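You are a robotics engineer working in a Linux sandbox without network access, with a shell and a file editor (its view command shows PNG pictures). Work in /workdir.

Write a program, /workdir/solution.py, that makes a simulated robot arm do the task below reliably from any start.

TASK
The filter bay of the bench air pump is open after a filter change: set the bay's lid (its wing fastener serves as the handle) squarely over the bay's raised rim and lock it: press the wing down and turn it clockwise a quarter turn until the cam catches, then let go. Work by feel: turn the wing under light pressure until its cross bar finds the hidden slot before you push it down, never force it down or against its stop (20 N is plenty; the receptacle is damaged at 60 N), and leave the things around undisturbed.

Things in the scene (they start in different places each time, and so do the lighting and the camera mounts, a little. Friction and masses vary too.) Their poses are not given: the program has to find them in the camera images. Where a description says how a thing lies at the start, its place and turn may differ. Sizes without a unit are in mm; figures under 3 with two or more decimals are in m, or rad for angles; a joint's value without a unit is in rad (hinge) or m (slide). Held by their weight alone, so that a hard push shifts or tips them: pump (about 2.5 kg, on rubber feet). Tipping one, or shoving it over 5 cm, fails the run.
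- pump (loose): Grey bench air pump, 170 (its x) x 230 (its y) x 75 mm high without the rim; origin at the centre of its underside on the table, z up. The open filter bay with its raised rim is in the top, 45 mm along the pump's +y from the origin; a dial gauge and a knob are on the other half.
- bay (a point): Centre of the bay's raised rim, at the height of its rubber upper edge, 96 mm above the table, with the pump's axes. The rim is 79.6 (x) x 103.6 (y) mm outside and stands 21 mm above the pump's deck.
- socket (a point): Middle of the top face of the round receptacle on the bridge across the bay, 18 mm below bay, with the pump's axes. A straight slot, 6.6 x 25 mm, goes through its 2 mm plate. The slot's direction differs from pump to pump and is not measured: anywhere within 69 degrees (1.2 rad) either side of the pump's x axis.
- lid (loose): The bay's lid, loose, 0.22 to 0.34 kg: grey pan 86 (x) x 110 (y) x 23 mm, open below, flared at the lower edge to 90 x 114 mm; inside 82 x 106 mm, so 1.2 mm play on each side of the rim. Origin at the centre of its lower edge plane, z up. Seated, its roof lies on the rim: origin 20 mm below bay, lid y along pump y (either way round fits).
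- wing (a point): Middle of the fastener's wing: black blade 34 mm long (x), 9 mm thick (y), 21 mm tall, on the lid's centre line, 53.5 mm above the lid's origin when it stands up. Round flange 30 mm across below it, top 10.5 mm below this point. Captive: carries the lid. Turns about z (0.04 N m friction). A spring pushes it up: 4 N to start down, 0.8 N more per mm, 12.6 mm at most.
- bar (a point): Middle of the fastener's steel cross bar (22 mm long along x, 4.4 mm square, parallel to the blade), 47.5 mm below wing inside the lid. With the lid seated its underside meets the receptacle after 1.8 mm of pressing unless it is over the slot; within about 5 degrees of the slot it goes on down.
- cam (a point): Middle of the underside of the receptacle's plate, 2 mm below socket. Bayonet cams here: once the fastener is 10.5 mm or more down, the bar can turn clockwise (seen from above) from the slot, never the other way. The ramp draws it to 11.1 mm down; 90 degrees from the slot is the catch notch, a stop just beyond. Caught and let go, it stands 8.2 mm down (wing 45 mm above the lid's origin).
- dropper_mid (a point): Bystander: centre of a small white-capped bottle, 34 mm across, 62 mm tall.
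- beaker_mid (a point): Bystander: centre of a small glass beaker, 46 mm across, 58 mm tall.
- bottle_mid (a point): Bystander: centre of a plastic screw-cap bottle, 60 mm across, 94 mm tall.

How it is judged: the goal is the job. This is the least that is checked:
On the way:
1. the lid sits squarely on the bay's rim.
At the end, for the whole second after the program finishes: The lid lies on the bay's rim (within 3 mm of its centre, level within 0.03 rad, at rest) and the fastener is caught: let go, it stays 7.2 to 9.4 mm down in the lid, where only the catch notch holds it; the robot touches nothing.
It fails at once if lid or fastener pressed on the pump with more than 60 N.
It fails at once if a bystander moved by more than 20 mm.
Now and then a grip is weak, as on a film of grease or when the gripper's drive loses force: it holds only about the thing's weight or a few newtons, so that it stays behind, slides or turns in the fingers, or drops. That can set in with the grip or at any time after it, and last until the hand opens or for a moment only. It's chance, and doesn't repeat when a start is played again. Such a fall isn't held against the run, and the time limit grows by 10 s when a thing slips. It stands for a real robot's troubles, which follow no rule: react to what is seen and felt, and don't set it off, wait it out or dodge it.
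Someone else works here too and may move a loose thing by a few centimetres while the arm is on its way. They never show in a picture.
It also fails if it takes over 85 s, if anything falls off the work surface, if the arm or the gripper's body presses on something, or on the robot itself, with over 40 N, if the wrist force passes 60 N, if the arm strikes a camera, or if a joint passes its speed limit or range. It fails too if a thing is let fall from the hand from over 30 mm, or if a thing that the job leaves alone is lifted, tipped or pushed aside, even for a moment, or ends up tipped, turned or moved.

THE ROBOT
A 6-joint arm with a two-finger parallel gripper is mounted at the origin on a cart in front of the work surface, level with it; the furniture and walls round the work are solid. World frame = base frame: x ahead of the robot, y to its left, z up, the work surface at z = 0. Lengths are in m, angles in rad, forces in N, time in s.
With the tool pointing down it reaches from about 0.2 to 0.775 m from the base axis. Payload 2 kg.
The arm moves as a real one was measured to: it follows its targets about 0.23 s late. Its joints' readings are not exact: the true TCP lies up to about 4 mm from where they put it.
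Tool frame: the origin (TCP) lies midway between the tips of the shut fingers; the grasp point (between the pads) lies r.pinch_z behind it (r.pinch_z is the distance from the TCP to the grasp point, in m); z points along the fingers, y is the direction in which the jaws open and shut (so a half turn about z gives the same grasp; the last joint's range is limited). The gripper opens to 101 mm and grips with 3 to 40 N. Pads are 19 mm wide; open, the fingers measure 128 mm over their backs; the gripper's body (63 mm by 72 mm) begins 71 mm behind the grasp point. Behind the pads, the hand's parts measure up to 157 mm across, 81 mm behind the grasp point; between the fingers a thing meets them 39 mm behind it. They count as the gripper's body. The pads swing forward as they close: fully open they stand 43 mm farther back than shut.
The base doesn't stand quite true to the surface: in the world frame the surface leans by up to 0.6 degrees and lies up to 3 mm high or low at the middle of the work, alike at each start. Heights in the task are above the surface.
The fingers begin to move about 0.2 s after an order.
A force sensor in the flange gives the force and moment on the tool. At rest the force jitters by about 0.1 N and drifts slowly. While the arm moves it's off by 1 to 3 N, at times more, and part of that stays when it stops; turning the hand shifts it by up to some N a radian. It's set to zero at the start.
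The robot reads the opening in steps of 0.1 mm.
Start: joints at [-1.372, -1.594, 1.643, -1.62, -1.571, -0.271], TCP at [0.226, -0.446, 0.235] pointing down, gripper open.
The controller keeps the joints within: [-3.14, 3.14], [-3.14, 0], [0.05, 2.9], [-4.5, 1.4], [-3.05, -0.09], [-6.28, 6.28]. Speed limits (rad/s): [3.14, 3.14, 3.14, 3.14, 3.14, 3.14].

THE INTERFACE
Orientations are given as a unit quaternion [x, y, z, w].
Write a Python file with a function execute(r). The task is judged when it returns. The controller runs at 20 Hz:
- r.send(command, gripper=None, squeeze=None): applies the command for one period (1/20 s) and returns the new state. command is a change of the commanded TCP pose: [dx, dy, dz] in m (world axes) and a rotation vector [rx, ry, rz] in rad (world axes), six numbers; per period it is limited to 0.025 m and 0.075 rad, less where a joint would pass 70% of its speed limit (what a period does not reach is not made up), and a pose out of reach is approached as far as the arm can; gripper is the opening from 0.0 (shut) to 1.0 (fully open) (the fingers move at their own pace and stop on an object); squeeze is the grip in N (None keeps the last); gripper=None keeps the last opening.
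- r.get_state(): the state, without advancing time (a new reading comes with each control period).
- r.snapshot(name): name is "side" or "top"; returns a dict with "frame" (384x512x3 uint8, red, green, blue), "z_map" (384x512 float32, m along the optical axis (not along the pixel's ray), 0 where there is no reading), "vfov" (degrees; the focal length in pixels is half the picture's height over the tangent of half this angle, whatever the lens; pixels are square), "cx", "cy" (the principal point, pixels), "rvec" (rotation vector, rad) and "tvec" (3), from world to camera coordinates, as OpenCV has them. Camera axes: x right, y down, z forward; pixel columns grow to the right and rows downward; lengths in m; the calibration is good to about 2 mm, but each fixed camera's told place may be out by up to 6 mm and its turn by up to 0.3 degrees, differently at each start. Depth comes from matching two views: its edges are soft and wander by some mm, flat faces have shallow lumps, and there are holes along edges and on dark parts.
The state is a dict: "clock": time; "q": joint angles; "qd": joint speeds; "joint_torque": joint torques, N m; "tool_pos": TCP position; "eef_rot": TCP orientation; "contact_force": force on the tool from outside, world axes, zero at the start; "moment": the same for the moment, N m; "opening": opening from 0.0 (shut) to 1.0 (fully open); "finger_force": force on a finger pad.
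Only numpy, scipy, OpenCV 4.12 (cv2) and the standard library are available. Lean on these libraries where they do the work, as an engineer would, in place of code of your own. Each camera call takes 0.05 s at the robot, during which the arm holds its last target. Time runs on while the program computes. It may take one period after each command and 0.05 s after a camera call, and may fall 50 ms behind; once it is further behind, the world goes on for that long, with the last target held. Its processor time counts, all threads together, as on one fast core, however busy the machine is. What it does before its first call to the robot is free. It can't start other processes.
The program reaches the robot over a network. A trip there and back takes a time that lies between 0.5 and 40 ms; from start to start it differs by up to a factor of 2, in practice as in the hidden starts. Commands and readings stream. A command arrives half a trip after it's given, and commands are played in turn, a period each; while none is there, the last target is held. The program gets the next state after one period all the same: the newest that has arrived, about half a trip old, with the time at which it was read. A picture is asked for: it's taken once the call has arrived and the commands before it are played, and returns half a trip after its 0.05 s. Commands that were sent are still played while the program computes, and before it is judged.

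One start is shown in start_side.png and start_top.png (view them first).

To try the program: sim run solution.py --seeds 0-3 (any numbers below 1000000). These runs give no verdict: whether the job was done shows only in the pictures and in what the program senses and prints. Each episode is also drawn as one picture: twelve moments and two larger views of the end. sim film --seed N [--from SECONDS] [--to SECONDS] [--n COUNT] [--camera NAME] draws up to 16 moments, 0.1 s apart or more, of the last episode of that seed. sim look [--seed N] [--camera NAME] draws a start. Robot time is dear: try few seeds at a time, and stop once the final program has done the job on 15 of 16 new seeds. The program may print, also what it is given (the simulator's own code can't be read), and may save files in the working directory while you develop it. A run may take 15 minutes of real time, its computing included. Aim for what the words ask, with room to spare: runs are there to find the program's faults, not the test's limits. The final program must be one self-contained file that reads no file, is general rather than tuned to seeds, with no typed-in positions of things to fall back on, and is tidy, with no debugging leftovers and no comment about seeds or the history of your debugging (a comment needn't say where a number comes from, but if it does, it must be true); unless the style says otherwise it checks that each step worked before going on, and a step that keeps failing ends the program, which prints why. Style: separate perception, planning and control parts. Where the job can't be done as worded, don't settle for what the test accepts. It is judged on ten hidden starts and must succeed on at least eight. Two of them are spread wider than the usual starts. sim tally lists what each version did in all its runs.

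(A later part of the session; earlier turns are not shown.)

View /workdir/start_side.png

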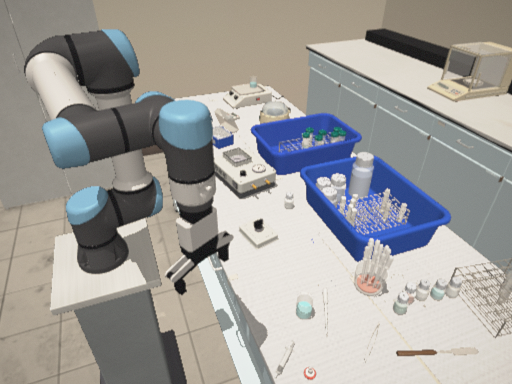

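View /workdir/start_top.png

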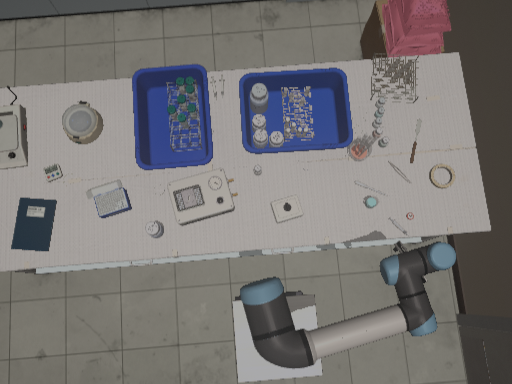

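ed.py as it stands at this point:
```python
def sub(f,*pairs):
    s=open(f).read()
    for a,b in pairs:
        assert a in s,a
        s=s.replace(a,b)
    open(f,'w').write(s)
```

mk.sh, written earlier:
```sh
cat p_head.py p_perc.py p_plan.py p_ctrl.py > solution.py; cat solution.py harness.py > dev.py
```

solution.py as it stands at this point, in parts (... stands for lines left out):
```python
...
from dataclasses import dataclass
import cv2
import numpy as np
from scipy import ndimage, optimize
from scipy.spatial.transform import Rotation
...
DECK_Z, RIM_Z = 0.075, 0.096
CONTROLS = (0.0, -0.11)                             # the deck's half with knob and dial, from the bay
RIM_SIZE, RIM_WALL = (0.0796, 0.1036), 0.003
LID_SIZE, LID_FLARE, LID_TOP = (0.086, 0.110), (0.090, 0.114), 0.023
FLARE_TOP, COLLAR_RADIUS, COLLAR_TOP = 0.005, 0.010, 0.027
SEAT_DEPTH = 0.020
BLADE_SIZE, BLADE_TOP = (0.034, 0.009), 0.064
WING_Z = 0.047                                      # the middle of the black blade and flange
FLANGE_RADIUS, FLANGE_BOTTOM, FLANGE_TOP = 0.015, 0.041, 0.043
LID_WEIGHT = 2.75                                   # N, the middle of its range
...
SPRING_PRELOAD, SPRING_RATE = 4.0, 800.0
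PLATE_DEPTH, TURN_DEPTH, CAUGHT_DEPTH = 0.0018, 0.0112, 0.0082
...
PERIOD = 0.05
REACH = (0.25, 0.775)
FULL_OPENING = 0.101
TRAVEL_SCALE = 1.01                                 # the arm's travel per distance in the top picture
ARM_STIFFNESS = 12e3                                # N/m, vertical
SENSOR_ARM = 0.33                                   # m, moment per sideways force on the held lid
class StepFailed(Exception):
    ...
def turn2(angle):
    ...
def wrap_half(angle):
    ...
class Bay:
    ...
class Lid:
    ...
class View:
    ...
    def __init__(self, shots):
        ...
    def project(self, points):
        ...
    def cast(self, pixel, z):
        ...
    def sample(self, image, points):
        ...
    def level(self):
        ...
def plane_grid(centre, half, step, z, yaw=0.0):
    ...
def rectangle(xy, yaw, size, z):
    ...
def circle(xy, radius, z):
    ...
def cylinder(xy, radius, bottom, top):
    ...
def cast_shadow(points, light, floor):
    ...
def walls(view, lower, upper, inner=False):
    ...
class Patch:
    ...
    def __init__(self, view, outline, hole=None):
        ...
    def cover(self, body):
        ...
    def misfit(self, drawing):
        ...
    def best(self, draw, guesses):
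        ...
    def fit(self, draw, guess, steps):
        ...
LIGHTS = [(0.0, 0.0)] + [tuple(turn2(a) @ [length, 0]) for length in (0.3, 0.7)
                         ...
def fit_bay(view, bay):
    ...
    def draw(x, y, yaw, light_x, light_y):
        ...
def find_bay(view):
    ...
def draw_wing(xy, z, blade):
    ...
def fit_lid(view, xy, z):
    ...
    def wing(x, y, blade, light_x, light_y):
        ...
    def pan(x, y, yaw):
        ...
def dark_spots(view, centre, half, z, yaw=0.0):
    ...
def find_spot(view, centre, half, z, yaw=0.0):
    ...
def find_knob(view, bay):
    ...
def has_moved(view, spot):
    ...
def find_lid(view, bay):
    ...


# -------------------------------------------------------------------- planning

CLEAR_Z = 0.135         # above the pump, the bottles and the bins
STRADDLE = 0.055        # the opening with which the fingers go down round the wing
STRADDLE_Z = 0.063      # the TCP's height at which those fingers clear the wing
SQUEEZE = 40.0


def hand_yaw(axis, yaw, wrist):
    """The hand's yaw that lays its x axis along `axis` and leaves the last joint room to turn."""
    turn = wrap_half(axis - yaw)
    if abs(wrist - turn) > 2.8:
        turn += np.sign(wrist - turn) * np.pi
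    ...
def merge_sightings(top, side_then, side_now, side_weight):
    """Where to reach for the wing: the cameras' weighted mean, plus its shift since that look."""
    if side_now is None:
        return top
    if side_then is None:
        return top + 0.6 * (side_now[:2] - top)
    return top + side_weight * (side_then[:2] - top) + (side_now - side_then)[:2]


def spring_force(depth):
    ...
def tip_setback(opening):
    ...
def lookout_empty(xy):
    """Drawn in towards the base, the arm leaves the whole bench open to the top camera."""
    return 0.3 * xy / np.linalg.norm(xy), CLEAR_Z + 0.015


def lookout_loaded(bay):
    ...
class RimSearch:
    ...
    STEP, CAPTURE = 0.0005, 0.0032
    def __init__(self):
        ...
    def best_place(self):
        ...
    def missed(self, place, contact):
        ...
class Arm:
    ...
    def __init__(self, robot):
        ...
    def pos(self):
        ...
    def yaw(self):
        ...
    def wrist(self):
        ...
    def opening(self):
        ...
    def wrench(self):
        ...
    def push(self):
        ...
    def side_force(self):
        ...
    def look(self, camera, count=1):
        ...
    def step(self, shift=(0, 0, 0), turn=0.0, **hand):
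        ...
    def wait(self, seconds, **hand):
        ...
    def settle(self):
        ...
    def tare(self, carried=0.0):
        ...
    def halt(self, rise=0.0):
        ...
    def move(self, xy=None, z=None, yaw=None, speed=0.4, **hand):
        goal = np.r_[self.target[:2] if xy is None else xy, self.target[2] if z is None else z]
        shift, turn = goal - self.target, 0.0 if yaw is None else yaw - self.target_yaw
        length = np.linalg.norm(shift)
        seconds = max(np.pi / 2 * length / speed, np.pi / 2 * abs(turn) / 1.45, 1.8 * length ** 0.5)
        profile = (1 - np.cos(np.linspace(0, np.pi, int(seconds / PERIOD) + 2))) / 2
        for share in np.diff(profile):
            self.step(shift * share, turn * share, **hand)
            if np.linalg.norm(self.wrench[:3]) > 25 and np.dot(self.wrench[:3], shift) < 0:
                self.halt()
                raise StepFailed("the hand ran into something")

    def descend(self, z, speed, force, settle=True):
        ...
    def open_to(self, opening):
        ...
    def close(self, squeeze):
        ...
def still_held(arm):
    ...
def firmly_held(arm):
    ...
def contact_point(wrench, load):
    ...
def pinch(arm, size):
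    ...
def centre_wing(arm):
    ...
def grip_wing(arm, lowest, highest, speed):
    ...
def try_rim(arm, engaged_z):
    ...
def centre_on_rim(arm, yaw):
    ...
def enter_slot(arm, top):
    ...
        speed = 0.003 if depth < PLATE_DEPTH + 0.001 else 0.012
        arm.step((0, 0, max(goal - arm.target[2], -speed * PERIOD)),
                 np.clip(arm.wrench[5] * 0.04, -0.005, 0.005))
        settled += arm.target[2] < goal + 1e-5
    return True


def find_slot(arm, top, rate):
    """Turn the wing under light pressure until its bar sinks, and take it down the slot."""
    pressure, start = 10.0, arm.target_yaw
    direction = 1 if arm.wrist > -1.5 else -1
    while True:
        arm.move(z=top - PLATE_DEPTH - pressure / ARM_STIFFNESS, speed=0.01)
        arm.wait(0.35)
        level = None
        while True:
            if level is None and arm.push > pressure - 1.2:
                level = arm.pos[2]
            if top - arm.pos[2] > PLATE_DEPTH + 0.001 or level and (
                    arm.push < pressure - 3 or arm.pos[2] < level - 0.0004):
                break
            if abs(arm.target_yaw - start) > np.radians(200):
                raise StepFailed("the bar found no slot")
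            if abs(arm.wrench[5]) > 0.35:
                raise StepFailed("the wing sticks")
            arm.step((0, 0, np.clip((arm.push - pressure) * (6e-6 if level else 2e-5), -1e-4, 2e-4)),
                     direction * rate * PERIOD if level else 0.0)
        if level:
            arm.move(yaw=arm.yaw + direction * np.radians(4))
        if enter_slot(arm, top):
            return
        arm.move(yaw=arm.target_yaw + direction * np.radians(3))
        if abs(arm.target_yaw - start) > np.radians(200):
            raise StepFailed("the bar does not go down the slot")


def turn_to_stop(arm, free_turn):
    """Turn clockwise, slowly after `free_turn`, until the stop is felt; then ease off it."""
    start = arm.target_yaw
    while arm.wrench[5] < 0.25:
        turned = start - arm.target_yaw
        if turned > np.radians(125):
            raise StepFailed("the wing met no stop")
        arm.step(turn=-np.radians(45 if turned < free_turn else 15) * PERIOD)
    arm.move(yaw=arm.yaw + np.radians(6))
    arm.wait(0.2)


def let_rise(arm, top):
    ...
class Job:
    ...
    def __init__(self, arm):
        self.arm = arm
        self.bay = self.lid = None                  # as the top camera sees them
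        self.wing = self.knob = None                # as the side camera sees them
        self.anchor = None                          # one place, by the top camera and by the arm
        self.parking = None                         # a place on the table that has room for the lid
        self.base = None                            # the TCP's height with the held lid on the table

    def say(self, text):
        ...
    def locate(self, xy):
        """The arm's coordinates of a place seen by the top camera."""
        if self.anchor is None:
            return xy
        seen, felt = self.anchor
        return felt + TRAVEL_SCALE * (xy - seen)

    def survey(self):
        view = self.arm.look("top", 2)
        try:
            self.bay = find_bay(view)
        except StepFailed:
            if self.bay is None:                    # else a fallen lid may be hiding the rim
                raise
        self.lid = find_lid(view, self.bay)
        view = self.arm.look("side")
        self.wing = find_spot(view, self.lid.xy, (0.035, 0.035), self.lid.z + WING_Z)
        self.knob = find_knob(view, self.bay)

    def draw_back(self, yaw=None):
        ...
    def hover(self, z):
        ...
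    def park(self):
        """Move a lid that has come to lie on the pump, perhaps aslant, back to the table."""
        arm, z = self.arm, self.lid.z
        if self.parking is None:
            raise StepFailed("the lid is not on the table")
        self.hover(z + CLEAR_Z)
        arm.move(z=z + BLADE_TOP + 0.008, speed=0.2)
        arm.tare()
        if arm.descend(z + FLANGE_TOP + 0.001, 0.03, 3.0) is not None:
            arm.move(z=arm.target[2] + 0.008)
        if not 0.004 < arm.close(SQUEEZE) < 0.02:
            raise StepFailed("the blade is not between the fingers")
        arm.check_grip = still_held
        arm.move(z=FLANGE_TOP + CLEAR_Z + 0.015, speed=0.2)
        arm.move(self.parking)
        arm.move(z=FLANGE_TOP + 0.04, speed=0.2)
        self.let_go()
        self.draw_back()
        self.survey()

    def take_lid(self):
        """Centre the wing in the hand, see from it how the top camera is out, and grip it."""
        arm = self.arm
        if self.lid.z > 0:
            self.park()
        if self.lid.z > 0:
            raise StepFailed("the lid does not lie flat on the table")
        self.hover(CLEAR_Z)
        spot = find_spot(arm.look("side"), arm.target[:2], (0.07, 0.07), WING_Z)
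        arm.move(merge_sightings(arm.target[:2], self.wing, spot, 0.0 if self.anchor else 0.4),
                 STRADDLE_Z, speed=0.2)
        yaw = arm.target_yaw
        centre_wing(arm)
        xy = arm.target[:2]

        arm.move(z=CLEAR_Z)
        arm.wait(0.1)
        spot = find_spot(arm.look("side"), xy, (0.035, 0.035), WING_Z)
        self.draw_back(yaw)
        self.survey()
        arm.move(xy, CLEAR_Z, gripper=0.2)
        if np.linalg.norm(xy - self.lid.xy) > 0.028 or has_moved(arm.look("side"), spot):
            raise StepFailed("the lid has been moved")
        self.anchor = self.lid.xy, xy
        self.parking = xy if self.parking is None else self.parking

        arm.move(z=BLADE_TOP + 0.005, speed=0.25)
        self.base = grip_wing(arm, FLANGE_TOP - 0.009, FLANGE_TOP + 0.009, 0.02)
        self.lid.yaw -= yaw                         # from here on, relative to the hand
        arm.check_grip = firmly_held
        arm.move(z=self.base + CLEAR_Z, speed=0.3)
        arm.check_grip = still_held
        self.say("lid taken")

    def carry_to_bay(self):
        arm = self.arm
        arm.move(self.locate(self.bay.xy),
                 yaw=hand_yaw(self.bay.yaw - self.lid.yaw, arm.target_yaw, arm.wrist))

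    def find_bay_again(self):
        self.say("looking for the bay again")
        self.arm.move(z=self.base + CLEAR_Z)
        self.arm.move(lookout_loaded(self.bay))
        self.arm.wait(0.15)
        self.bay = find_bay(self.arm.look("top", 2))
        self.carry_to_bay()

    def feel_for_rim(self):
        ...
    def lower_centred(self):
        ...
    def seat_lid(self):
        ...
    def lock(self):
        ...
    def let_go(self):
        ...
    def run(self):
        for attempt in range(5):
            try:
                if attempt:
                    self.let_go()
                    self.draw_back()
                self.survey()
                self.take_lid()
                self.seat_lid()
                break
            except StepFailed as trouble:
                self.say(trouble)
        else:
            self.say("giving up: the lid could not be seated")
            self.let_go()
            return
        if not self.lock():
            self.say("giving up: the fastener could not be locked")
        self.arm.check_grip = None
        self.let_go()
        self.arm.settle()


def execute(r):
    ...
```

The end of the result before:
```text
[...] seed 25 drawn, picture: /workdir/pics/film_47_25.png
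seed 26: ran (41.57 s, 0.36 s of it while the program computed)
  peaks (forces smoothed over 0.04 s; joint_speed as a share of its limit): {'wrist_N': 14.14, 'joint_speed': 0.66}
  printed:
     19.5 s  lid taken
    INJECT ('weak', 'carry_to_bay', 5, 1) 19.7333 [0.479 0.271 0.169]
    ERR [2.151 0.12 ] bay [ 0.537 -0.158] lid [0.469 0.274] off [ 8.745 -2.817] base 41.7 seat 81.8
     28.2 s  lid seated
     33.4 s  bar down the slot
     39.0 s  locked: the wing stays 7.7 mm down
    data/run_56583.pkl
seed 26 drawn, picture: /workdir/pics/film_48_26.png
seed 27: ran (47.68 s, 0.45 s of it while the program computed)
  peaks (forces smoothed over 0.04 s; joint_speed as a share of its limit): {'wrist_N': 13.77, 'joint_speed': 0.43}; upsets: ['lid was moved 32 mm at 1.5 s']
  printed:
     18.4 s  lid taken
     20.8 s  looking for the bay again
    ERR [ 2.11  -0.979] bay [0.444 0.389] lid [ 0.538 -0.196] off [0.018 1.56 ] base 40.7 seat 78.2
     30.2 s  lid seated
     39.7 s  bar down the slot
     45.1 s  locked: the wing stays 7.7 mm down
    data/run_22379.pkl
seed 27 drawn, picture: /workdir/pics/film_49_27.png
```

```bash
cd /workdir; python3 - <<'E'
from ed import sub
sub('p_plan.py',("    return 0.3 * xy / np.linalg.norm(xy), CLEAR_Z + 0.015","""    radius = np.linalg.norm(xy)
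    return xy / radius * np.clip(radius - 0.18, 0.25, 0.3), CLEAR_Z + 0.015"""),
("""    if side_then is None:
        return top + 0.6 * (side_now[:2] - top)
    return top + side_weight * (side_then[:2] - top) + (side_now - side_then)[:2]
""","""    if side_then is None:
        return top + side_weight * (side_now[:2] - top)
    return top + side_weight * (side_then[:2] - top) + (side_now - side_then)[:2]
"""))
sub('p_ctrl.py',("""    def survey(self):
        view = self.arm.look("top", 2)
        try:
            self.bay = find_bay(view)
        except StepFailed:
            if self.bay is None:                    # else a fallen lid may be hiding the rim
                raise
""","""    def update_bay(self, view):
        \"\"\"A rim that is hidden, by the arm or a fallen lid, is taken to be where it last was.\"\"\"
        try:
            self.bay = find_bay(view)
        except StepFailed:
            if self.bay is None:
                raise

    def survey(self):
        view = self.arm.look("top", 2)
        self.update_bay(view)
"""),
("""        self.bay = find_bay(self.arm.look("top", 2))""","""        self.update_bay(self.arm.look("top", 2))"""),
("def take_lid(self):","def take_lid(self, side_weight):"),
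("""        arm.move(merge_sightings(arm.target[:2], self.wing, spot, 0.0 if self.anchor else 0.4),
                 STRADDLE_Z, speed=0.2)
""","""        xy = merge_sightings(arm.target[:2], self.wing, spot, side_weight)
        if side_weight and np.linalg.norm(xy - arm.target[:2]) > 0.05:
            raise StepFailed("the lid is far from where it was seen")
        arm.move(xy, STRADDLE_Z, speed=0.2)
"""),
("if side_weight and np.linalg","if np.linalg"),
("self.take_lid()","self.take_lid(side_weight=0.0 if attempt else 0.45)"),
("        self.lid.yaw -= yaw                         # from here on, relative to the hand\n","        self.lid_in_hand = self.lid.yaw - yaw\n"),
("self.bay.yaw - self.lid.yaw","self.bay.yaw - self.lid_in_hand"),
("        self.base = None  ","        self.lid_in_hand = None                     # the held lid's yaw from the hand's\n        self.base = None  "),
("""        self.arm.check_grip = None
        self.let_go()
        self.arm.settle()""","""        self.let_go()
        self.arm.settle()"""),
)
s=open('p_ctrl.py').read()
a=s.index("def find_slot"); b=s.index("def turn_to_stop")
s=s[:a]+'''def press_on_plate(arm, top):
    """Put light pressure on the plate; returns the hand's height, or None if the bar is sinking."""
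    arm.move(z=top - PLATE_DEPTH - SEARCH_FORCE / ARM_STIFFNESS, speed=0.01)
    arm.wait(0.35)
    while top - arm.pos[2] < PLATE_DEPTH + 0.001:
        if arm.push > SEARCH_FORCE - 1.2:
            return arm.pos[2]
        arm.step((0, 0, max((arm.push - SEARCH_FORCE) * 2e-5, -1e-4)))
    return None


def find_slot(arm, top, rate):
    """Turn the wing under light pressure until its bar sinks, and take it down the slot."""
    start, direction = arm.target_yaw, 1 if arm.wrist > -1.5 else -1

    def in_range():
        return abs(arm.target_yaw - start) < np.radians(200)

    while in_range():
        level = press_on_plate(arm, top)
        if level is not None:
            while arm.push > SEARCH_FORCE - 3 and arm.pos[2] > level - 0.0004 and in_range():
                if abs(arm.wrench[5]) > 0.35:
                    raise StepFailed("the wing sticks")
                arm.step((0, 0, np.clip((arm.push - SEARCH_FORCE) * 6e-6, -1e-4, 2e-4)),
                         direction * rate * PERIOD)
            if not in_range():
                break
            arm.move(yaw=arm.yaw + direction * np.radians(4))   # it sinks at the slot's near edge
        if enter_slot(arm, top):
            return
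        arm.move(yaw=arm.target_yaw + direction * np.radians(3))
    raise StepFailed("the bar found no slot")


'''+s[b:]
open('p_ctrl.py','w').write(s)
sub('p_plan.py',("SQUEEZE = 40.0\n","SQUEEZE = 40.0          # N\nSEARCH_FORCE = 10.0     # N on the wing while feeling for the slot; the spring takes half of it\n"))
E
sh mk.sh; awk 'length>100{print FILENAME":"NR": "length}' solution.py; cat solution.py
```

```text
solution.py:13: 102
solution.py:31: 102
solution.py:292: 101
solution.py:433: 103
solution.py:736: 101
"""Set the pump's lid on the filter bay and lock its quarter-turn fastener."""
from dataclasses import dataclass

import cv2
import numpy as np
from scipy import ndimage, optimize
from scipy.spatial.transform import Rotation

cv2.setNumThreads(1)

# Sizes of the things (m). Heights on the lid are above its lower edge.
DECK_Z, RIM_Z = 0.075, 0.096
CONTROLS = (0.0, -0.11)                             # the deck's half with knob and dial, from the bay
RIM_SIZE, RIM_WALL = (0.0796, 0.1036), 0.003
LID_SIZE, LID_FLARE, LID_TOP = (0.086, 0.110), (0.090, 0.114), 0.023
FLARE_TOP, COLLAR_RADIUS, COLLAR_TOP = 0.005, 0.010, 0.027
SEAT_DEPTH = 0.020
BLADE_SIZE, BLADE_TOP = (0.034, 0.009), 0.064
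WING_Z = 0.047                                      # the middle of the black blade and flange
FLANGE_RADIUS, FLANGE_BOTTOM, FLANGE_TOP = 0.015, 0.041, 0.043
LID_WEIGHT = 2.75                                   # N, the middle of its range

# The fastener: its spring (N, N/m) and how far down the wing is (m) at each stage.
SPRING_PRELOAD, SPRING_RATE = 4.0, 800.0
PLATE_DEPTH, TURN_DEPTH, CAUGHT_DEPTH = 0.0018, 0.0112, 0.0082

# The robot.
PERIOD = 0.05
REACH = (0.25, 0.775)
FULL_OPENING = 0.101
TRAVEL_SCALE = 1.01                                 # the arm's travel per distance in the top picture
ARM_STIFFNESS = 12e3                                # N/m, vertical
SENSOR_ARM = 0.33                                   # m, moment per sideways force on the held lid


class StepFailed(Exception):
    """A step did not give the result that the next one needs."""


def turn2(angle):
    c, s = np.cos(angle), np.sin(angle)
    return np.array([[c, -s], [s, c]])


def wrap_half(angle):
    """The smallest turn that does the same to a thing with half-turn symmetry."""
    return (angle + np.pi / 2) % np.pi - np.pi / 2


# ------------------------------------------------------------------ perception

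@dataclass
class Bay:
    xy: np.ndarray
    yaw: float


@dataclass
class Lid:
    xy: np.ndarray
    z: float
    yaw: float
    blade: float


class View:
    """The mean of a few pictures from one camera, with the camera's geometry."""

    def __init__(self, shots):
        first = shots[0]
        self.grey = np.mean([cv2.cvtColor(s["frame"], cv2.COLOR_RGB2GRAY) for s in shots],
                            axis=0, dtype=np.float32)
        depths = np.array([s["z_map"] for s in shots])
        self.depth = depths.sum(0) / np.maximum((depths > 0).sum(0), 1).astype(np.float32)
        self.focal = self.grey.shape[0] / 2 / np.tan(np.radians(first["vfov"]) / 2)
        self.centre = np.array([first["cx"], first["cy"]])
        self.rot = cv2.Rodrigues(np.asarray(first["rvec"], float))[0]
        self.eye = -self.rot.T @ first["tvec"]
        rows, cols = np.indices(self.grey.shape, dtype=np.float32)
        up = self.rot[:, 2]
        self.height = (self.eye[2] + self.depth * (up[0] * (cols - first["cx"]) / self.focal
                       + up[1] * (rows - first["cy"]) / self.focal + up[2])).astype(np.float32)
        self.height[self.depth <= 0] = np.nan

    def project(self, points):
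        cam = (points - self.eye) @ self.rot.T
        return cam[..., :2] / cam[..., 2:] * self.focal + self.centre

    def cast(self, pixel, z):
        """The point at height z that the pixel shows."""
        ray = np.r_[(pixel - self.centre) / self.focal, 1] @ self.rot
        return self.eye + ray * (z - self.eye[2]) / ray[2]

    def sample(self, image, points):
        pixels = self.project(points).astype(np.float32)
        return cv2.remap(image, pixels, None, cv2.INTER_LINEAR, borderMode=cv2.BORDER_REPLICATE)

    def level(self):
        """Shift the camera's told height so that the work surface lies at z = 0."""
        points = plane_grid((0.5, 0.0), (0.2, 0.5), 0.01, 0.0)
        heights = self.sample(self.height, points)
        table = np.median(heights[np.abs(heights) < 0.02])
        self.eye = self.eye - [0, 0, table]
        self.height -= table
        return self


def plane_grid(centre, half, step, z, yaw=0.0):
    """Points on a level plane; the first index runs along x, the second along y."""
    axes = [np.arange(-round(h / step), round(h / step) + 1) * step for h in half]
    xy = np.stack(np.meshgrid(*axes, indexing="ij"), -1) @ turn2(yaw).T + centre
    return np.dstack([xy, np.full(xy.shape[:2], z)])


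def rectangle(xy, yaw, size, z):
    corners = np.array([[1, 1], [-1, 1], [-1, -1], [1, -1]]) * np.asarray(size) / 2
    return np.c_[corners @ turn2(yaw).T + xy, np.full(4, z)]


def circle(xy, radius, z):
    angles = np.arange(12) * np.pi / 6
    radius = radius * 1.023         # a 12-gon of the circle's area
    return np.c_[xy[0] + radius * np.cos(angles), xy[1] + radius * np.sin(angles), np.full(12, z)]


def cylinder(xy, radius, bottom, top):
    return np.r_[circle(xy, radius, bottom), circle(xy, radius, top)]


def cast_shadow(points, light, floor):
    flat = points[:, :2] + np.outer(points[:, 2] - floor, light)
    return np.c_[flat, np.full(len(points), floor)]


def walls(view, lower, upper, inner=False):
    """Those of a box's four side faces whose outer (or inner) side the camera sees."""
    faces = []
    for i in range(4):
        j = (i + 1) % 4
        outward = np.cross(lower[j] - lower[i], upper[i] - lower[i])
        seen = (outward @ (view.eye - lower[i]) > 0) != inner
        faces.append([np.array([lower[i], lower[j], upper[j], upper[i]])] if seen else [])
    return faces


class Patch:
    """Pixels round a thing, to be compared with a drawing of it.

    A drawing is a list of layers from back to front, each a list of convex bodies given by their
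    corners. Every layer has one grey level, found by least squares, so lighting does not matter.
    """

    def __init__(self, view, outline, hole=None):
        mask = np.zeros(view.grey.shape, np.uint8)
        for points, value in ((outline, 1), (hole, 0)):
            if points is not None:
                hull = cv2.convexHull(np.round(view.project(points)).astype(np.int32))
                cv2.fillConvexPoly(mask, hull, value)
        mask[view.height > outline[:, 2].max() + 0.03] = 0
        rows, cols = np.nonzero(mask)
        if len(rows) < 50:
            raise StepFailed("the camera's view is blocked")
        self.view, self.pixels, self.grey = view, np.c_[cols, rows].T, view.grey[rows, cols]

    def cover(self, body):
        corners = self.view.project(body)
        hull = corners[cv2.convexHull(corners.astype(np.float32), returnPoints=False)[:, 0]]
        edges = np.roll(hull, -1, 0) - hull
        normals = edges[:, ::-1] * [1, -1] / (np.linalg.norm(edges, axis=1, keepdims=True) + 1e-9)
        outside = normals @ self.pixels - (normals * hull).sum(1, keepdims=True)
        inside = np.clip(0.5 - outside / 1.3, 0, 1)
        return np.maximum(inside.min(0) + np.partition(inside, 1, 0)[1] - 1, 0) \
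            if len(hull) <= 4 else inside.min(0)

    def misfit(self, drawing):
        free, shares = np.ones(len(self.grey)), []
        for layer in filter(None, reversed(drawing)):
            share = np.minimum(np.max([self.cover(body) for body in layer], 0), free)
            shares.append(share)
            free = free - share
        shares = np.array(shares + [free])
        levels = np.linalg.solve(shares @ shares.T + 1e-2 * np.eye(len(shares)),
                                 shares @ self.grey + 1e-2 * self.grey.mean())
        return levels @ shares - self.grey

    def best(self, draw, guesses):
        return min(guesses, key=lambda guess: np.square(self.misfit(draw(*guess))).sum())

    def fit(self, draw, guess, steps):
        """Refine a drawing's parameters; also tell how much of the contrast it explains."""
        guess, steps = np.array(guess, float), np.array(steps)
        result = optimize.least_squares(lambda p: self.misfit(draw(*(guess + (p - 1) * steps))),
                                        np.ones(len(guess)), diff_step=0.1, max_nfev=10, ftol=1e-3)
        return guess + (result.x - 1) * steps, 1 - np.mean(result.fun ** 2) / self.grey.var()


LIGHTS = [(0.0, 0.0)] + [tuple(turn2(a) @ [length, 0]) for length in (0.3, 0.7)
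                         for a in np.arange(8) * np.pi / 4]


def fit_bay(view, bay):
    """Fit a drawing of the rim to the picture, starting from a near guess."""
    def draw(x, y, yaw, light_x, light_y):
        base, top = (rectangle((x, y), yaw, RIM_SIZE, z) for z in (DECK_Z, RIM_Z))
        floor, mouth = (rectangle((x, y), yaw, np.subtract(RIM_SIZE, 2 * RIM_WALL), z)
                        for z in (DECK_Z, RIM_Z))
        shadow = np.r_[base, cast_shadow(top, (light_x, light_y), DECK_Z)]
        return [[shadow], *walls(view, base, top), [top], [mouth],
                *walls(view, floor, mouth, inner=True)]

    around = np.add(RIM_SIZE, 0.026)
    patch = Patch(view, np.r_[rectangle(bay.xy, bay.yaw, around, DECK_Z),
                              rectangle(bay.xy, bay.yaw, around, RIM_Z)],
                  hole=rectangle(bay.xy, bay.yaw, np.subtract(RIM_SIZE, 0.03), RIM_Z))
    guess = patch.best(draw, [(*bay.xy, bay.yaw, *light) for light in LIGHTS])
    found, quality = patch.fit(draw, guess, (0.002, 0.002, 0.03, 0.2, 0.2))
    return Bay(found[:2], found[2]), quality


def find_bay(view):
    """The pump is the only wide thing of its height; the bay is the dark frame on it."""
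    step = 0.005
    grid = plane_grid((0.5, 0.0), (0.35, 0.7), step, DECK_Z)
    heights = view.sample(view.height, grid)
    deck = ndimage.uniform_filter((np.abs(heights - 0.08) < 0.03).astype(np.float32), 28)
    deck[np.linalg.norm(grid[..., :2], axis=-1) > REACH[1]] = 0
    if deck.max() < 0.6:
        raise StepFailed("no pump in sight")
    labels, _ = ndimage.label(deck > deck.max() - 0.1)
    middle = grid[labels == labels.flat[deck.argmax()]].mean(0)[:2]

    step = 0.002
    grid = plane_grid(middle, (0.16, 0.16), step, RIM_Z - 0.005)
    picture = view.sample(view.grey, grid)
    window = plane_grid((0, 0), (0.08, 0.08), step, 0)[..., :2]
    matches = []
    for yaw in np.radians(np.arange(-90, 90, 5)):
        outside = (np.abs(window @ turn2(yaw)) - np.divide(RIM_SIZE, 2)).max(-1)
        ring, band = np.abs(outside + 0.002) < 0.003, np.abs(outside - 0.008) < 0.003
        kernel = (band / band.sum() - ring / ring.sum()).astype(np.float32)
        _, score, _, (col, row) = cv2.minMaxLoc(cv2.matchTemplate(picture, kernel, cv2.TM_CCORR))
        matches.append((score, yaw, *grid[row + len(kernel) // 2, col + len(kernel) // 2, :2]))
    _, yaw, *xy = max(matches)
    if (turn2(yaw).T @ (xy - middle))[1] < 0:
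        yaw += np.pi
    bay, quality = fit_bay(view, Bay(np.array(xy), yaw))
    if quality < 0.6:
        raise StepFailed("the bay's rim is not clear in the picture")
    return bay


def draw_wing(xy, z, blade):
    flange = np.r_[circle(xy, FLANGE_RADIUS, z + FLANGE_TOP - FLANGE_THICKNESS),
                   circle(xy, FLANGE_RADIUS, z + FLANGE_TOP)]
    return flange, np.r_[rectangle(xy, blade, BLADE_SIZE, z + FLANGE_TOP),
                         rectangle(xy, blade, BLADE_SIZE, z + BLADE_TOP)]


def fit_lid(view, xy, z):
    """Fit drawings of the wing and of the pan to the picture, starting from a near guess."""
    def wing(x, y, blade, light_x, light_y):
        collar = cylinder((x, y), COLLAR_RADIUS, z + LID_TOP, z + COLLAR_TOP)
        flange = cylinder((x, y), FLANGE_RADIUS, z + FLANGE_BOTTOM, z + FLANGE_TOP)
        leaf = np.r_[rectangle((x, y), blade, BLADE_SIZE, z + FLANGE_TOP),
                     rectangle((x, y), blade, BLADE_SIZE, z + BLADE_TOP)]
        shadows = [cast_shadow(body, (light_x, light_y), z + LID_TOP) for body in (flange, leaf)]
        return [shadows, [collar], [flange], [leaf]]

    def pan(x, y, yaw):
        base = rectangle((x, y), yaw, LID_FLARE, z)
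        knee, top = (rectangle((x, y), yaw, LID_SIZE, z + h) for h in (FLARE_TOP, LID_TOP))
        shadow = np.r_[base, cast_shadow(top, light, z)]
        return [[shadow], [np.r_[base, knee]], *walls(view, knee, top), [top]]

    turns = np.radians(np.arange(0, 180, 5))
    near = np.r_[circle(xy, 0.034, z + LID_TOP), circle(xy, 0.026, z + BLADE_TOP)]
    patch = Patch(view, near)
    guess = (*xy, 0.0, 0.0, 0.0)
    for _ in range(2):
        guess = patch.best(wing, [(*guess[:2], a, *guess[3:]) for a in turns[::3]])
        guess = patch.best(wing, [(*guess[:3], *light) for light in LIGHTS])
        guess, quality = patch.fit(wing, guess, (0.002, 0.002, 0.2, 0.2, 0.2))
    x, y, blade, *light = guess

    patch = Patch(view, circle((x, y), 0.08, z + LID_TOP / 2), hole=near)
    guess = patch.best(pan, [(x, y, a) for a in turns])
    (_, _, yaw), _ = patch.fit(pan, guess, (0.002, 0.002, 0.03))
    return Lid(np.array([x, y]), z, yaw, blade), quality


def dark_spots(view, centre, half, z, yaw=0.0):
    """Places on a level plane that show a wing-sized dark spot on a bright ground, darkest first."""
    step = 0.002 if max(half) < 0.1 else 0.003
    grid = plane_grid(centre, np.add(half, 0.03), step, z, yaw)
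    picture = view.sample(view.grey, grid)
    radius = np.linalg.norm(plane_grid((0, 0), (0.033, 0.033), step, 0), axis=-1)
    disc, ring = radius < 0.012, (radius > 0.024) & (radius < 0.033)
    contrast = 1 - (cv2.filter2D(picture, -1, disc / disc.sum())
                    / (cv2.filter2D(picture, -1, ring / ring.sum()) + 1))
    peaks = (contrast == ndimage.maximum_filter(contrast, 9)) & (contrast > 0.25)
    peaks &= (np.abs((grid[..., :2] - centre) @ turn2(yaw)) <= half).all(-1)
    return grid[peaks][np.argsort(-contrast[peaks])]


def find_spot(view, centre, half, z, yaw=0.0):
    """The middle of the darkest spot that the depth also puts at about the height z, or None."""
    for spot in dark_spots(view, centre, half, z, yaw):
        col, row = np.round(view.project(spot)).astype(int)
        window = np.s_[row - 12:row + 13, col - 12:col + 13]
        grey, above = view.grey[window], view.height[window] - z
        astray = (above < -0.016) | (above > 0.03)
        if grey.shape != (25, 25) or astray[11:14, 11:14].all():
            continue
        black = grey[10:15, 10:15].min()
        dark = grey < black + 0.25 * (np.percentile(grey, 80) - black)
        labels, _ = ndimage.label(dark & ~astray)
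        blob = labels == labels[10:15, 10:15].max()
        if labels[10:15, 10:15].any() and 8 < blob.sum() < 200:
            rows, cols = np.nonzero(blob)
            return view.cast((col - 12 + cols.mean(), row - 12 + rows.mean()), z)
    return None


def find_knob(view, bay):
    """The pump's black knob: a mark that shows from the side whether the pump has moved."""
    controls = bay.xy + turn2(bay.yaw) @ CONTROLS
    return find_spot(view, controls, (0.07, 0.04), RIM_Z - 0.008, bay.yaw)


def has_moved(view, spot):
    if spot is None:
        return False
    now = find_spot(view, spot[:2], (0.03, 0.03), spot[2])
< truncated lines 339-585 >
...at it stands on the hand's axis."""
    arm.tare()
    if arm.descend(FLANGE_TOP + 0.007, 0.03, 3.0) is not None:
        raise StepFailed("a finger came down on the lid")
    pinch(arm, BLADE_SIZE[1])
    middle, along = arm.target[:2], turn2(arm.target_yaw)[:, 0]
    arm.move(z=STRADDLE_Z + 0.002)
    arm.move(yaw=arm.target_yaw + np.pi / 2)
    side = 0
    for shift in (0, 0.014, -0.014):
        if shift:
            arm.move(z=STRADDLE_Z + 0.002)
            arm.wait(0.15)
            arm.move(middle + along * side * shift)
        arm.tare()
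        if arm.descend(FLANGE_TOP + 0.002, 0.03, 3.0) is None:
            return pinch(arm, BLADE_SIZE[0])
        side = side or np.copysign(1, contact_point(arm.wrench, arm.push) @ along)
    raise StepFailed("a finger came down on the blade")


def grip_wing(arm, lowest, highest, speed):
    """Grip the blade with the fingertips on the flange; returns the TCP's height there."""
    loose = 0.018
    advance = tip_setback(loose) - tip_setback(BLADE_SIZE[1])
    arm.open_to(loose)
    arm.tare()
    touch = arm.descend(lowest - advance, speed, 2.0)
    if touch is None or touch + advance > highest:
        raise StepFailed("the wing's flange is not where it should be")
    arm.move(z=touch + advance - 0.0005)
    if abs(arm.close(SQUEEZE) - BLADE_SIZE[1]) > 0.003:
        raise StepFailed("the blade is not between the fingers")
    return touch + advance


def try_rim(arm, engaged_z):
    """Lower the lid, yielding sideways so that its flare can guide it onto the rim.

    Returns None once it is over the rim, or else the point (from the lid's centre) it rests on.
    """
    pressure, calm, touching = 6.0, [], 0
    while arm.pos[2] > engaged_z:
        wrench = arm.wrench
        load = wrench[2] + LID_WEIGHT
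        touching += load > 2
        calm = calm + [wrench] if load > 6.5 and np.linalg.norm(wrench[:2]) < 1.0 else []
        if len(calm) >= 12 or touching > 80:
            wrench = np.mean(calm[-5:] or [wrench], 0)
            return contact_point(wrench, wrench[2] + LID_WEIGHT)
        sideways = np.clip(wrench[:2] * 5e-5, -0.0002, 0.0002) * (load > 1.5)
        arm.step((*sideways, np.clip((wrench[2] - pressure) * 1e-4, -0.0006, 0.0003)))
    arm.halt()
    return None


def centre_on_rim(arm, yaw):
    """With the lid hanging round the rim, feel its play along each axis and stop midway."""
    for axis in turn2(yaw).T:
        across, sides = turn2(np.pi / 2) @ axis, []
        for direction in (axis, -axis):
            start = arm.target[:2]
            while arm.side_force @ direction > -2.0:
                if (arm.target[:2] - start) @ direction > 0.007:
                    raise StepFailed("the lid does not enclose the rim")
                yielding = across * (arm.side_force @ across) * 3e-5
                arm.step((*(direction * 0.0003 + yielding), 0))
            sides.append(arm.pos[:2] @ axis)
            arm.move(arm.pos[:2] - direction * 0.001)
        arm.move(arm.target[:2] + axis * (np.mean(sides) - arm.target[:2] @ axis))


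def enter_slot(arm, top):
    """Follow the spring down to the turning depth; False if the plate is in the way."""
    goal = top - TURN_DEPTH - spring_force(TURN_DEPTH) / ARM_STIFFNESS
    settled = 0
    while settled < 6:
        depth = top - arm.pos[2]
        if arm.push > spring_force(depth) + 5:
            arm.halt()
            return depth > TURN_DEPTH - 0.0005
        speed = 0.003 if depth < PLATE_DEPTH + 0.001 else 0.012
        arm.step((0, 0, max(goal - arm.target[2], -speed * PERIOD)),
                 np.clip(arm.wrench[5] * 0.04, -0.005, 0.005))
        settled += arm.target[2] < goal + 1e-5
    return True


def press_on_plate(arm, top):
    """Put light pressure on the plate; returns the hand's height, or None if the bar is sinking."""
    arm.move(z=top - PLATE_DEPTH - SEARCH_FORCE / ARM_STIFFNESS, speed=0.01)
    arm.wait(0.35)
    while top - arm.pos[2] < PLATE_DEPTH + 0.001:
        if arm.push > SEARCH_FORCE - 1.2:
            return arm.pos[2]
        arm.step((0, 0, max((arm.push - SEARCH_FORCE) * 2e-5, -1e-4)))
    return None


def find_slot(arm, top, rate):
    """Turn the wing under light pressure until its bar sinks, and take it down the slot."""
    start, direction = arm.target_yaw, 1 if arm.wrist > -1.5 else -1

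    def in_range():
        return abs(arm.target_yaw - start) < np.radians(200)

    while in_range():
        level = press_on_plate(arm, top)
        if level is not None:
            while arm.push > SEARCH_FORCE - 3 and arm.pos[2] > level - 0.0004 and in_range():
                if abs(arm.wrench[5]) > 0.35:
                    raise StepFailed("the wing sticks")
                arm.step((0, 0, np.clip((arm.push - SEARCH_FORCE) * 6e-6, -1e-4, 2e-4)),
                         direction * rate * PERIOD)
            if not in_range():
                break
            arm.move(yaw=arm.yaw + direction * np.radians(4))   # it sinks at the slot's near edge
        if enter_slot(arm, top):
            return
        arm.move(yaw=arm.target_yaw + direction * np.radians(3))
    raise StepFailed("the bar found no slot")


def turn_to_stop(arm, free_turn):
    """Turn clockwise, slowly after `free_turn`, until the stop is felt; then ease off it."""
    start = arm.target_yaw
    while arm.wrench[5] < 0.25:
        turned = start - arm.target_yaw
        if turned > np.radians(125):
            raise StepFailed("the wing met no stop")
        arm.step(turn=-np.radians(45 if turned < free_turn else 15) * PERIOD)
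    arm.move(yaw=arm.yaw + np.radians(6))
    arm.wait(0.2)


def let_rise(arm, top):
    """Raise the hand until the wing no longer follows it; returns how far down the wing stays."""
    while arm.push > 3.0 and arm.pos[2] < top:
        arm.step((0, 0, 0.00015))
    depth = top - arm.pos[2]
    arm.halt()
    return depth


# -------------------------------------------------------------------- the task

class Job:
    """Takes the lid to the bay and locks it, looking again whenever a step has gone wrong."""

    def __init__(self, arm):
        self.arm = arm
        self.bay = self.lid = None                  # as the top camera sees them
        self.wing = self.knob = None                # as the side camera sees them
        self.anchor = None                          # one place, by the top camera and by the arm
        self.parking = None                         # a place on the table that has room for the lid
        self.lid_in_hand = None                     # the held lid's yaw from the hand's
        self.base = None                            # the TCP's height with the held lid on the table

    def say(self, text):
        print(f"{self.arm.state['clock']:5.1f} s  {text}")

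    def locate(self, xy):
        """The arm's coordinates of a place seen by the top camera."""
        if self.anchor is None:
            return xy
        seen, felt = self.anchor
        return felt + TRAVEL_SCALE * (xy - seen)

    def update_bay(self, view):
        """A rim that is hidden, by the arm or a fallen lid, is taken to be where it last was."""
        try:
            self.bay = find_bay(view)
        except StepFailed:
            if self.bay is None:
                raise

    def survey(self):
        view = self.arm.look("top", 2)
        self.update_bay(view)
        self.lid = find_lid(view, self.bay)
        view = self.arm.look("side")
        self.wing = find_spot(view, self.lid.xy, (0.035, 0.035), self.lid.z + WING_Z)
        self.knob = find_knob(view, self.bay)

    def draw_back(self, yaw=None):
        self.arm.move(z=max(self.arm.target[2], CLEAR_Z))
        self.arm.move(*lookout_empty(self.arm.target[:2]), yaw)
        self.arm.wait(0.1)

    def hover(self, z):
        """Bring the open hand over the wing, jaws across the blade."""
        arm, xy = self.arm, self.locate(self.lid.xy)
        arm.move(xy, z, hand_yaw(self.lid.blade, arm.target_yaw, arm.wrist),
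                 gripper=STRADDLE / FULL_OPENING)

    def park(self):
        """Move a lid that has come to lie on the pump, perhaps aslant, back to the table."""
        arm, z = self.arm, self.lid.z
        if self.parking is None:
            raise StepFailed("the lid is not on the table")
        self.hover(z + CLEAR_Z)
        arm.move(z=z + BLADE_TOP + 0.008, speed=0.2)
        arm.tare()
        if arm.descend(z + FLANGE_TOP + 0.001, 0.03, 3.0) is not None:
            arm.move(z=arm.target[2] + 0.008)
        if not 0.004 < arm.close(SQUEEZE) < 0.02:
            raise StepFailed("the blade is not between the fingers")
        arm.check_grip = still_held
        arm.move(z=FLANGE_TOP + CLEAR_Z + 0.015, speed=0.2)
        arm.move(self.parking)
        arm.move(z=FLANGE_TOP + 0.04, speed=0.2)
        self.let_go()
        self.draw_back()
        self.survey()

    def take_lid(self, side_weight):
        """Centre the wing in the hand, see from it how the top camera is out, and grip it."""
        arm = self.arm
        if self.lid.z > 0:
            self.park()
        if self.lid.z > 0:
            raise StepFailed("the lid does not lie flat on the table")
        self.hover(CLEAR_Z)
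        spot = find_spot(arm.look("side"), arm.target[:2], (0.07, 0.07), WING_Z)
        xy = merge_sightings(arm.target[:2], self.wing, spot, side_weight)
        if np.linalg.norm(xy - arm.target[:2]) > 0.05:
            raise StepFailed("the lid is far from where it was seen")
        arm.move(xy, STRADDLE_Z, speed=0.2)
        yaw = arm.target_yaw
        centre_wing(arm)
        xy = arm.target[:2]

        arm.move(z=CLEAR_Z)
        arm.wait(0.1)
        spot = find_spot(arm.look("side"), xy, (0.035, 0.035), WING_Z)
        self.draw_back(yaw)
        self.survey()
        arm.move(xy, CLEAR_Z, gripper=0.2)
        if np.linalg.norm(xy - self.lid.xy) > 0.028 or has_moved(arm.look("side"), spot):
            raise StepFailed("the lid has been moved")
        self.anchor = self.lid.xy, xy
        self.parking = xy if self.parking is None else self.parking

        arm.move(z=BLADE_TOP + 0.005, speed=0.25)
        self.base = grip_wing(arm, FLANGE_TOP - 0.009, FLANGE_TOP + 0.009, 0.02)
        self.lid_in_hand = self.lid.yaw - yaw
        arm.check_grip = firmly_held
        arm.move(z=self.base + CLEAR_Z, speed=0.3)
        arm.check_grip = still_held
        self.say("lid taken")

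    def carry_to_bay(self):
        arm = self.arm
        arm.move(self.locate(self.bay.xy),
                 yaw=hand_yaw(self.bay.yaw - self.lid_in_hand, arm.target_yaw, arm.wrist))

    def find_bay_again(self):
        self.say("looking for the bay again")
        self.arm.move(z=self.base + CLEAR_Z)
        self.arm.move(lookout_loaded(self.bay))
        self.arm.wait(0.15)
        self.update_bay(self.arm.look("top", 2))
        self.carry_to_bay()

    def feel_for_rim(self):
        """Try places near the one seen until the lid goes over the rim; False if none does."""
        arm, axes, aim = self.arm, turn2(self.bay.yaw), self.locate(self.bay.xy)
        search, rim_z = RimSearch(), self.base + RIM_Z
        arm.tare(LID_WEIGHT)
        arm.descend(rim_z + 0.006, 0.05, 0.0, settle=False)
        for _ in range(5):
            contact = try_rim(arm, rim_z - 0.013)
            if contact is None:
                return True
            place = (arm.pos[:2] - aim) @ axes
            self.say(f"the lid rests on the rim at {np.round(contact @ axes * 1e3)} mm")
            search.missed(place, contact @ axes)
            rim_z = max(rim_z, arm.pos[2])
            arm.move(z=arm.pos[2] + 0.007)
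            arm.wait(0.1)
            arm.move(aim + axes @ search.best_place())
            arm.wait(0.15)
            if np.linalg.norm(arm.side_force) > 4:  # it hangs low in the fingers, round the rim
                arm.halt()
                return True
        return False

    def lower_centred(self):
        centre_on_rim(self.arm, self.bay.yaw)
        if self.arm.descend(self.base + RIM_Z - SEAT_DEPTH - 0.007, 0.006, 0.5) is None:
            raise StepFailed("the lid found no seat")

    def seat_lid(self):
        self.carry_to_bay()
        if has_moved(self.arm.look("side"), self.knob):
            self.find_bay_again()
        if not self.feel_for_rim():
            self.find_bay_again()
            if not self.feel_for_rim():
                raise StepFailed("the lid does not go over the rim")
        self.lower_centred()
        self.say("lid seated")

    def lock(self):
        """Each try starts with a fresh grip, whose height tells how far down the wing is."""
        arm, top, seat = self.arm, None, self.base + RIM_Z - SEAT_DEPTH
        for attempt in range(4):
            try:
                height = grip_wing(arm, seat - 0.018, seat + 0.007, 0.006)
                top = top or height
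                arm.check_grip = firmly_held
                if top - height < 0.004:
                    if attempt:
                        arm.move(z=top + 0.006)
                        self.lower_centred()
                    find_slot(arm, top, np.radians(15 if attempt else 25))
                    self.say("bar down the slot")
                    turn_to_stop(arm, np.radians(75))
                elif enter_slot(arm, top):
                    turn_to_stop(arm, 0.0)
                arm.check_grip = None
                depth = let_rise(arm, top)
                if abs(depth - CAUGHT_DEPTH) < 0.0012:
                    self.say(f"locked: the wing stays {depth * 1e3:.1f} mm down")
                    return True
                raise StepFailed(f"not caught: the wing stays {depth * 1e3:.1f} mm down")
            except StepFailed as trouble:
                self.say(trouble)
                arm.check_grip = None
                arm.halt()
                let_rise(arm, top or seat)
        return False

    def let_go(self):
        """Set down what is still in the hand, open it and lift it clear."""
        arm = self.arm
        if arm.check_grip and arm.opening > BLADE_SIZE[1] / 2:
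            arm.check_grip = None
            arm.halt()
            arm.descend(FLANGE_TOP - 0.008, 0.025, 1.5)
        arm.open_to(max(arm.opening, 0.035))
        arm.move(z=arm.target[2] + 0.04, speed=0.2)

    def run(self):
        for attempt in range(5):
            try:
                if attempt:
                    self.let_go()
                    self.draw_back()
                self.survey()
                self.take_lid(side_weight=0.0 if attempt else 0.45)
                self.seat_lid()
                break
            except StepFailed as trouble:
                self.say(trouble)
        else:
            self.say("giving up: the lid could not be seated")
            self.let_go()
            return
        if not self.lock():
            self.say("giving up: the fastener could not be locked")
        self.let_go()
        self.arm.settle()


def execute(r):
    Job(Arm(r)).run()
```

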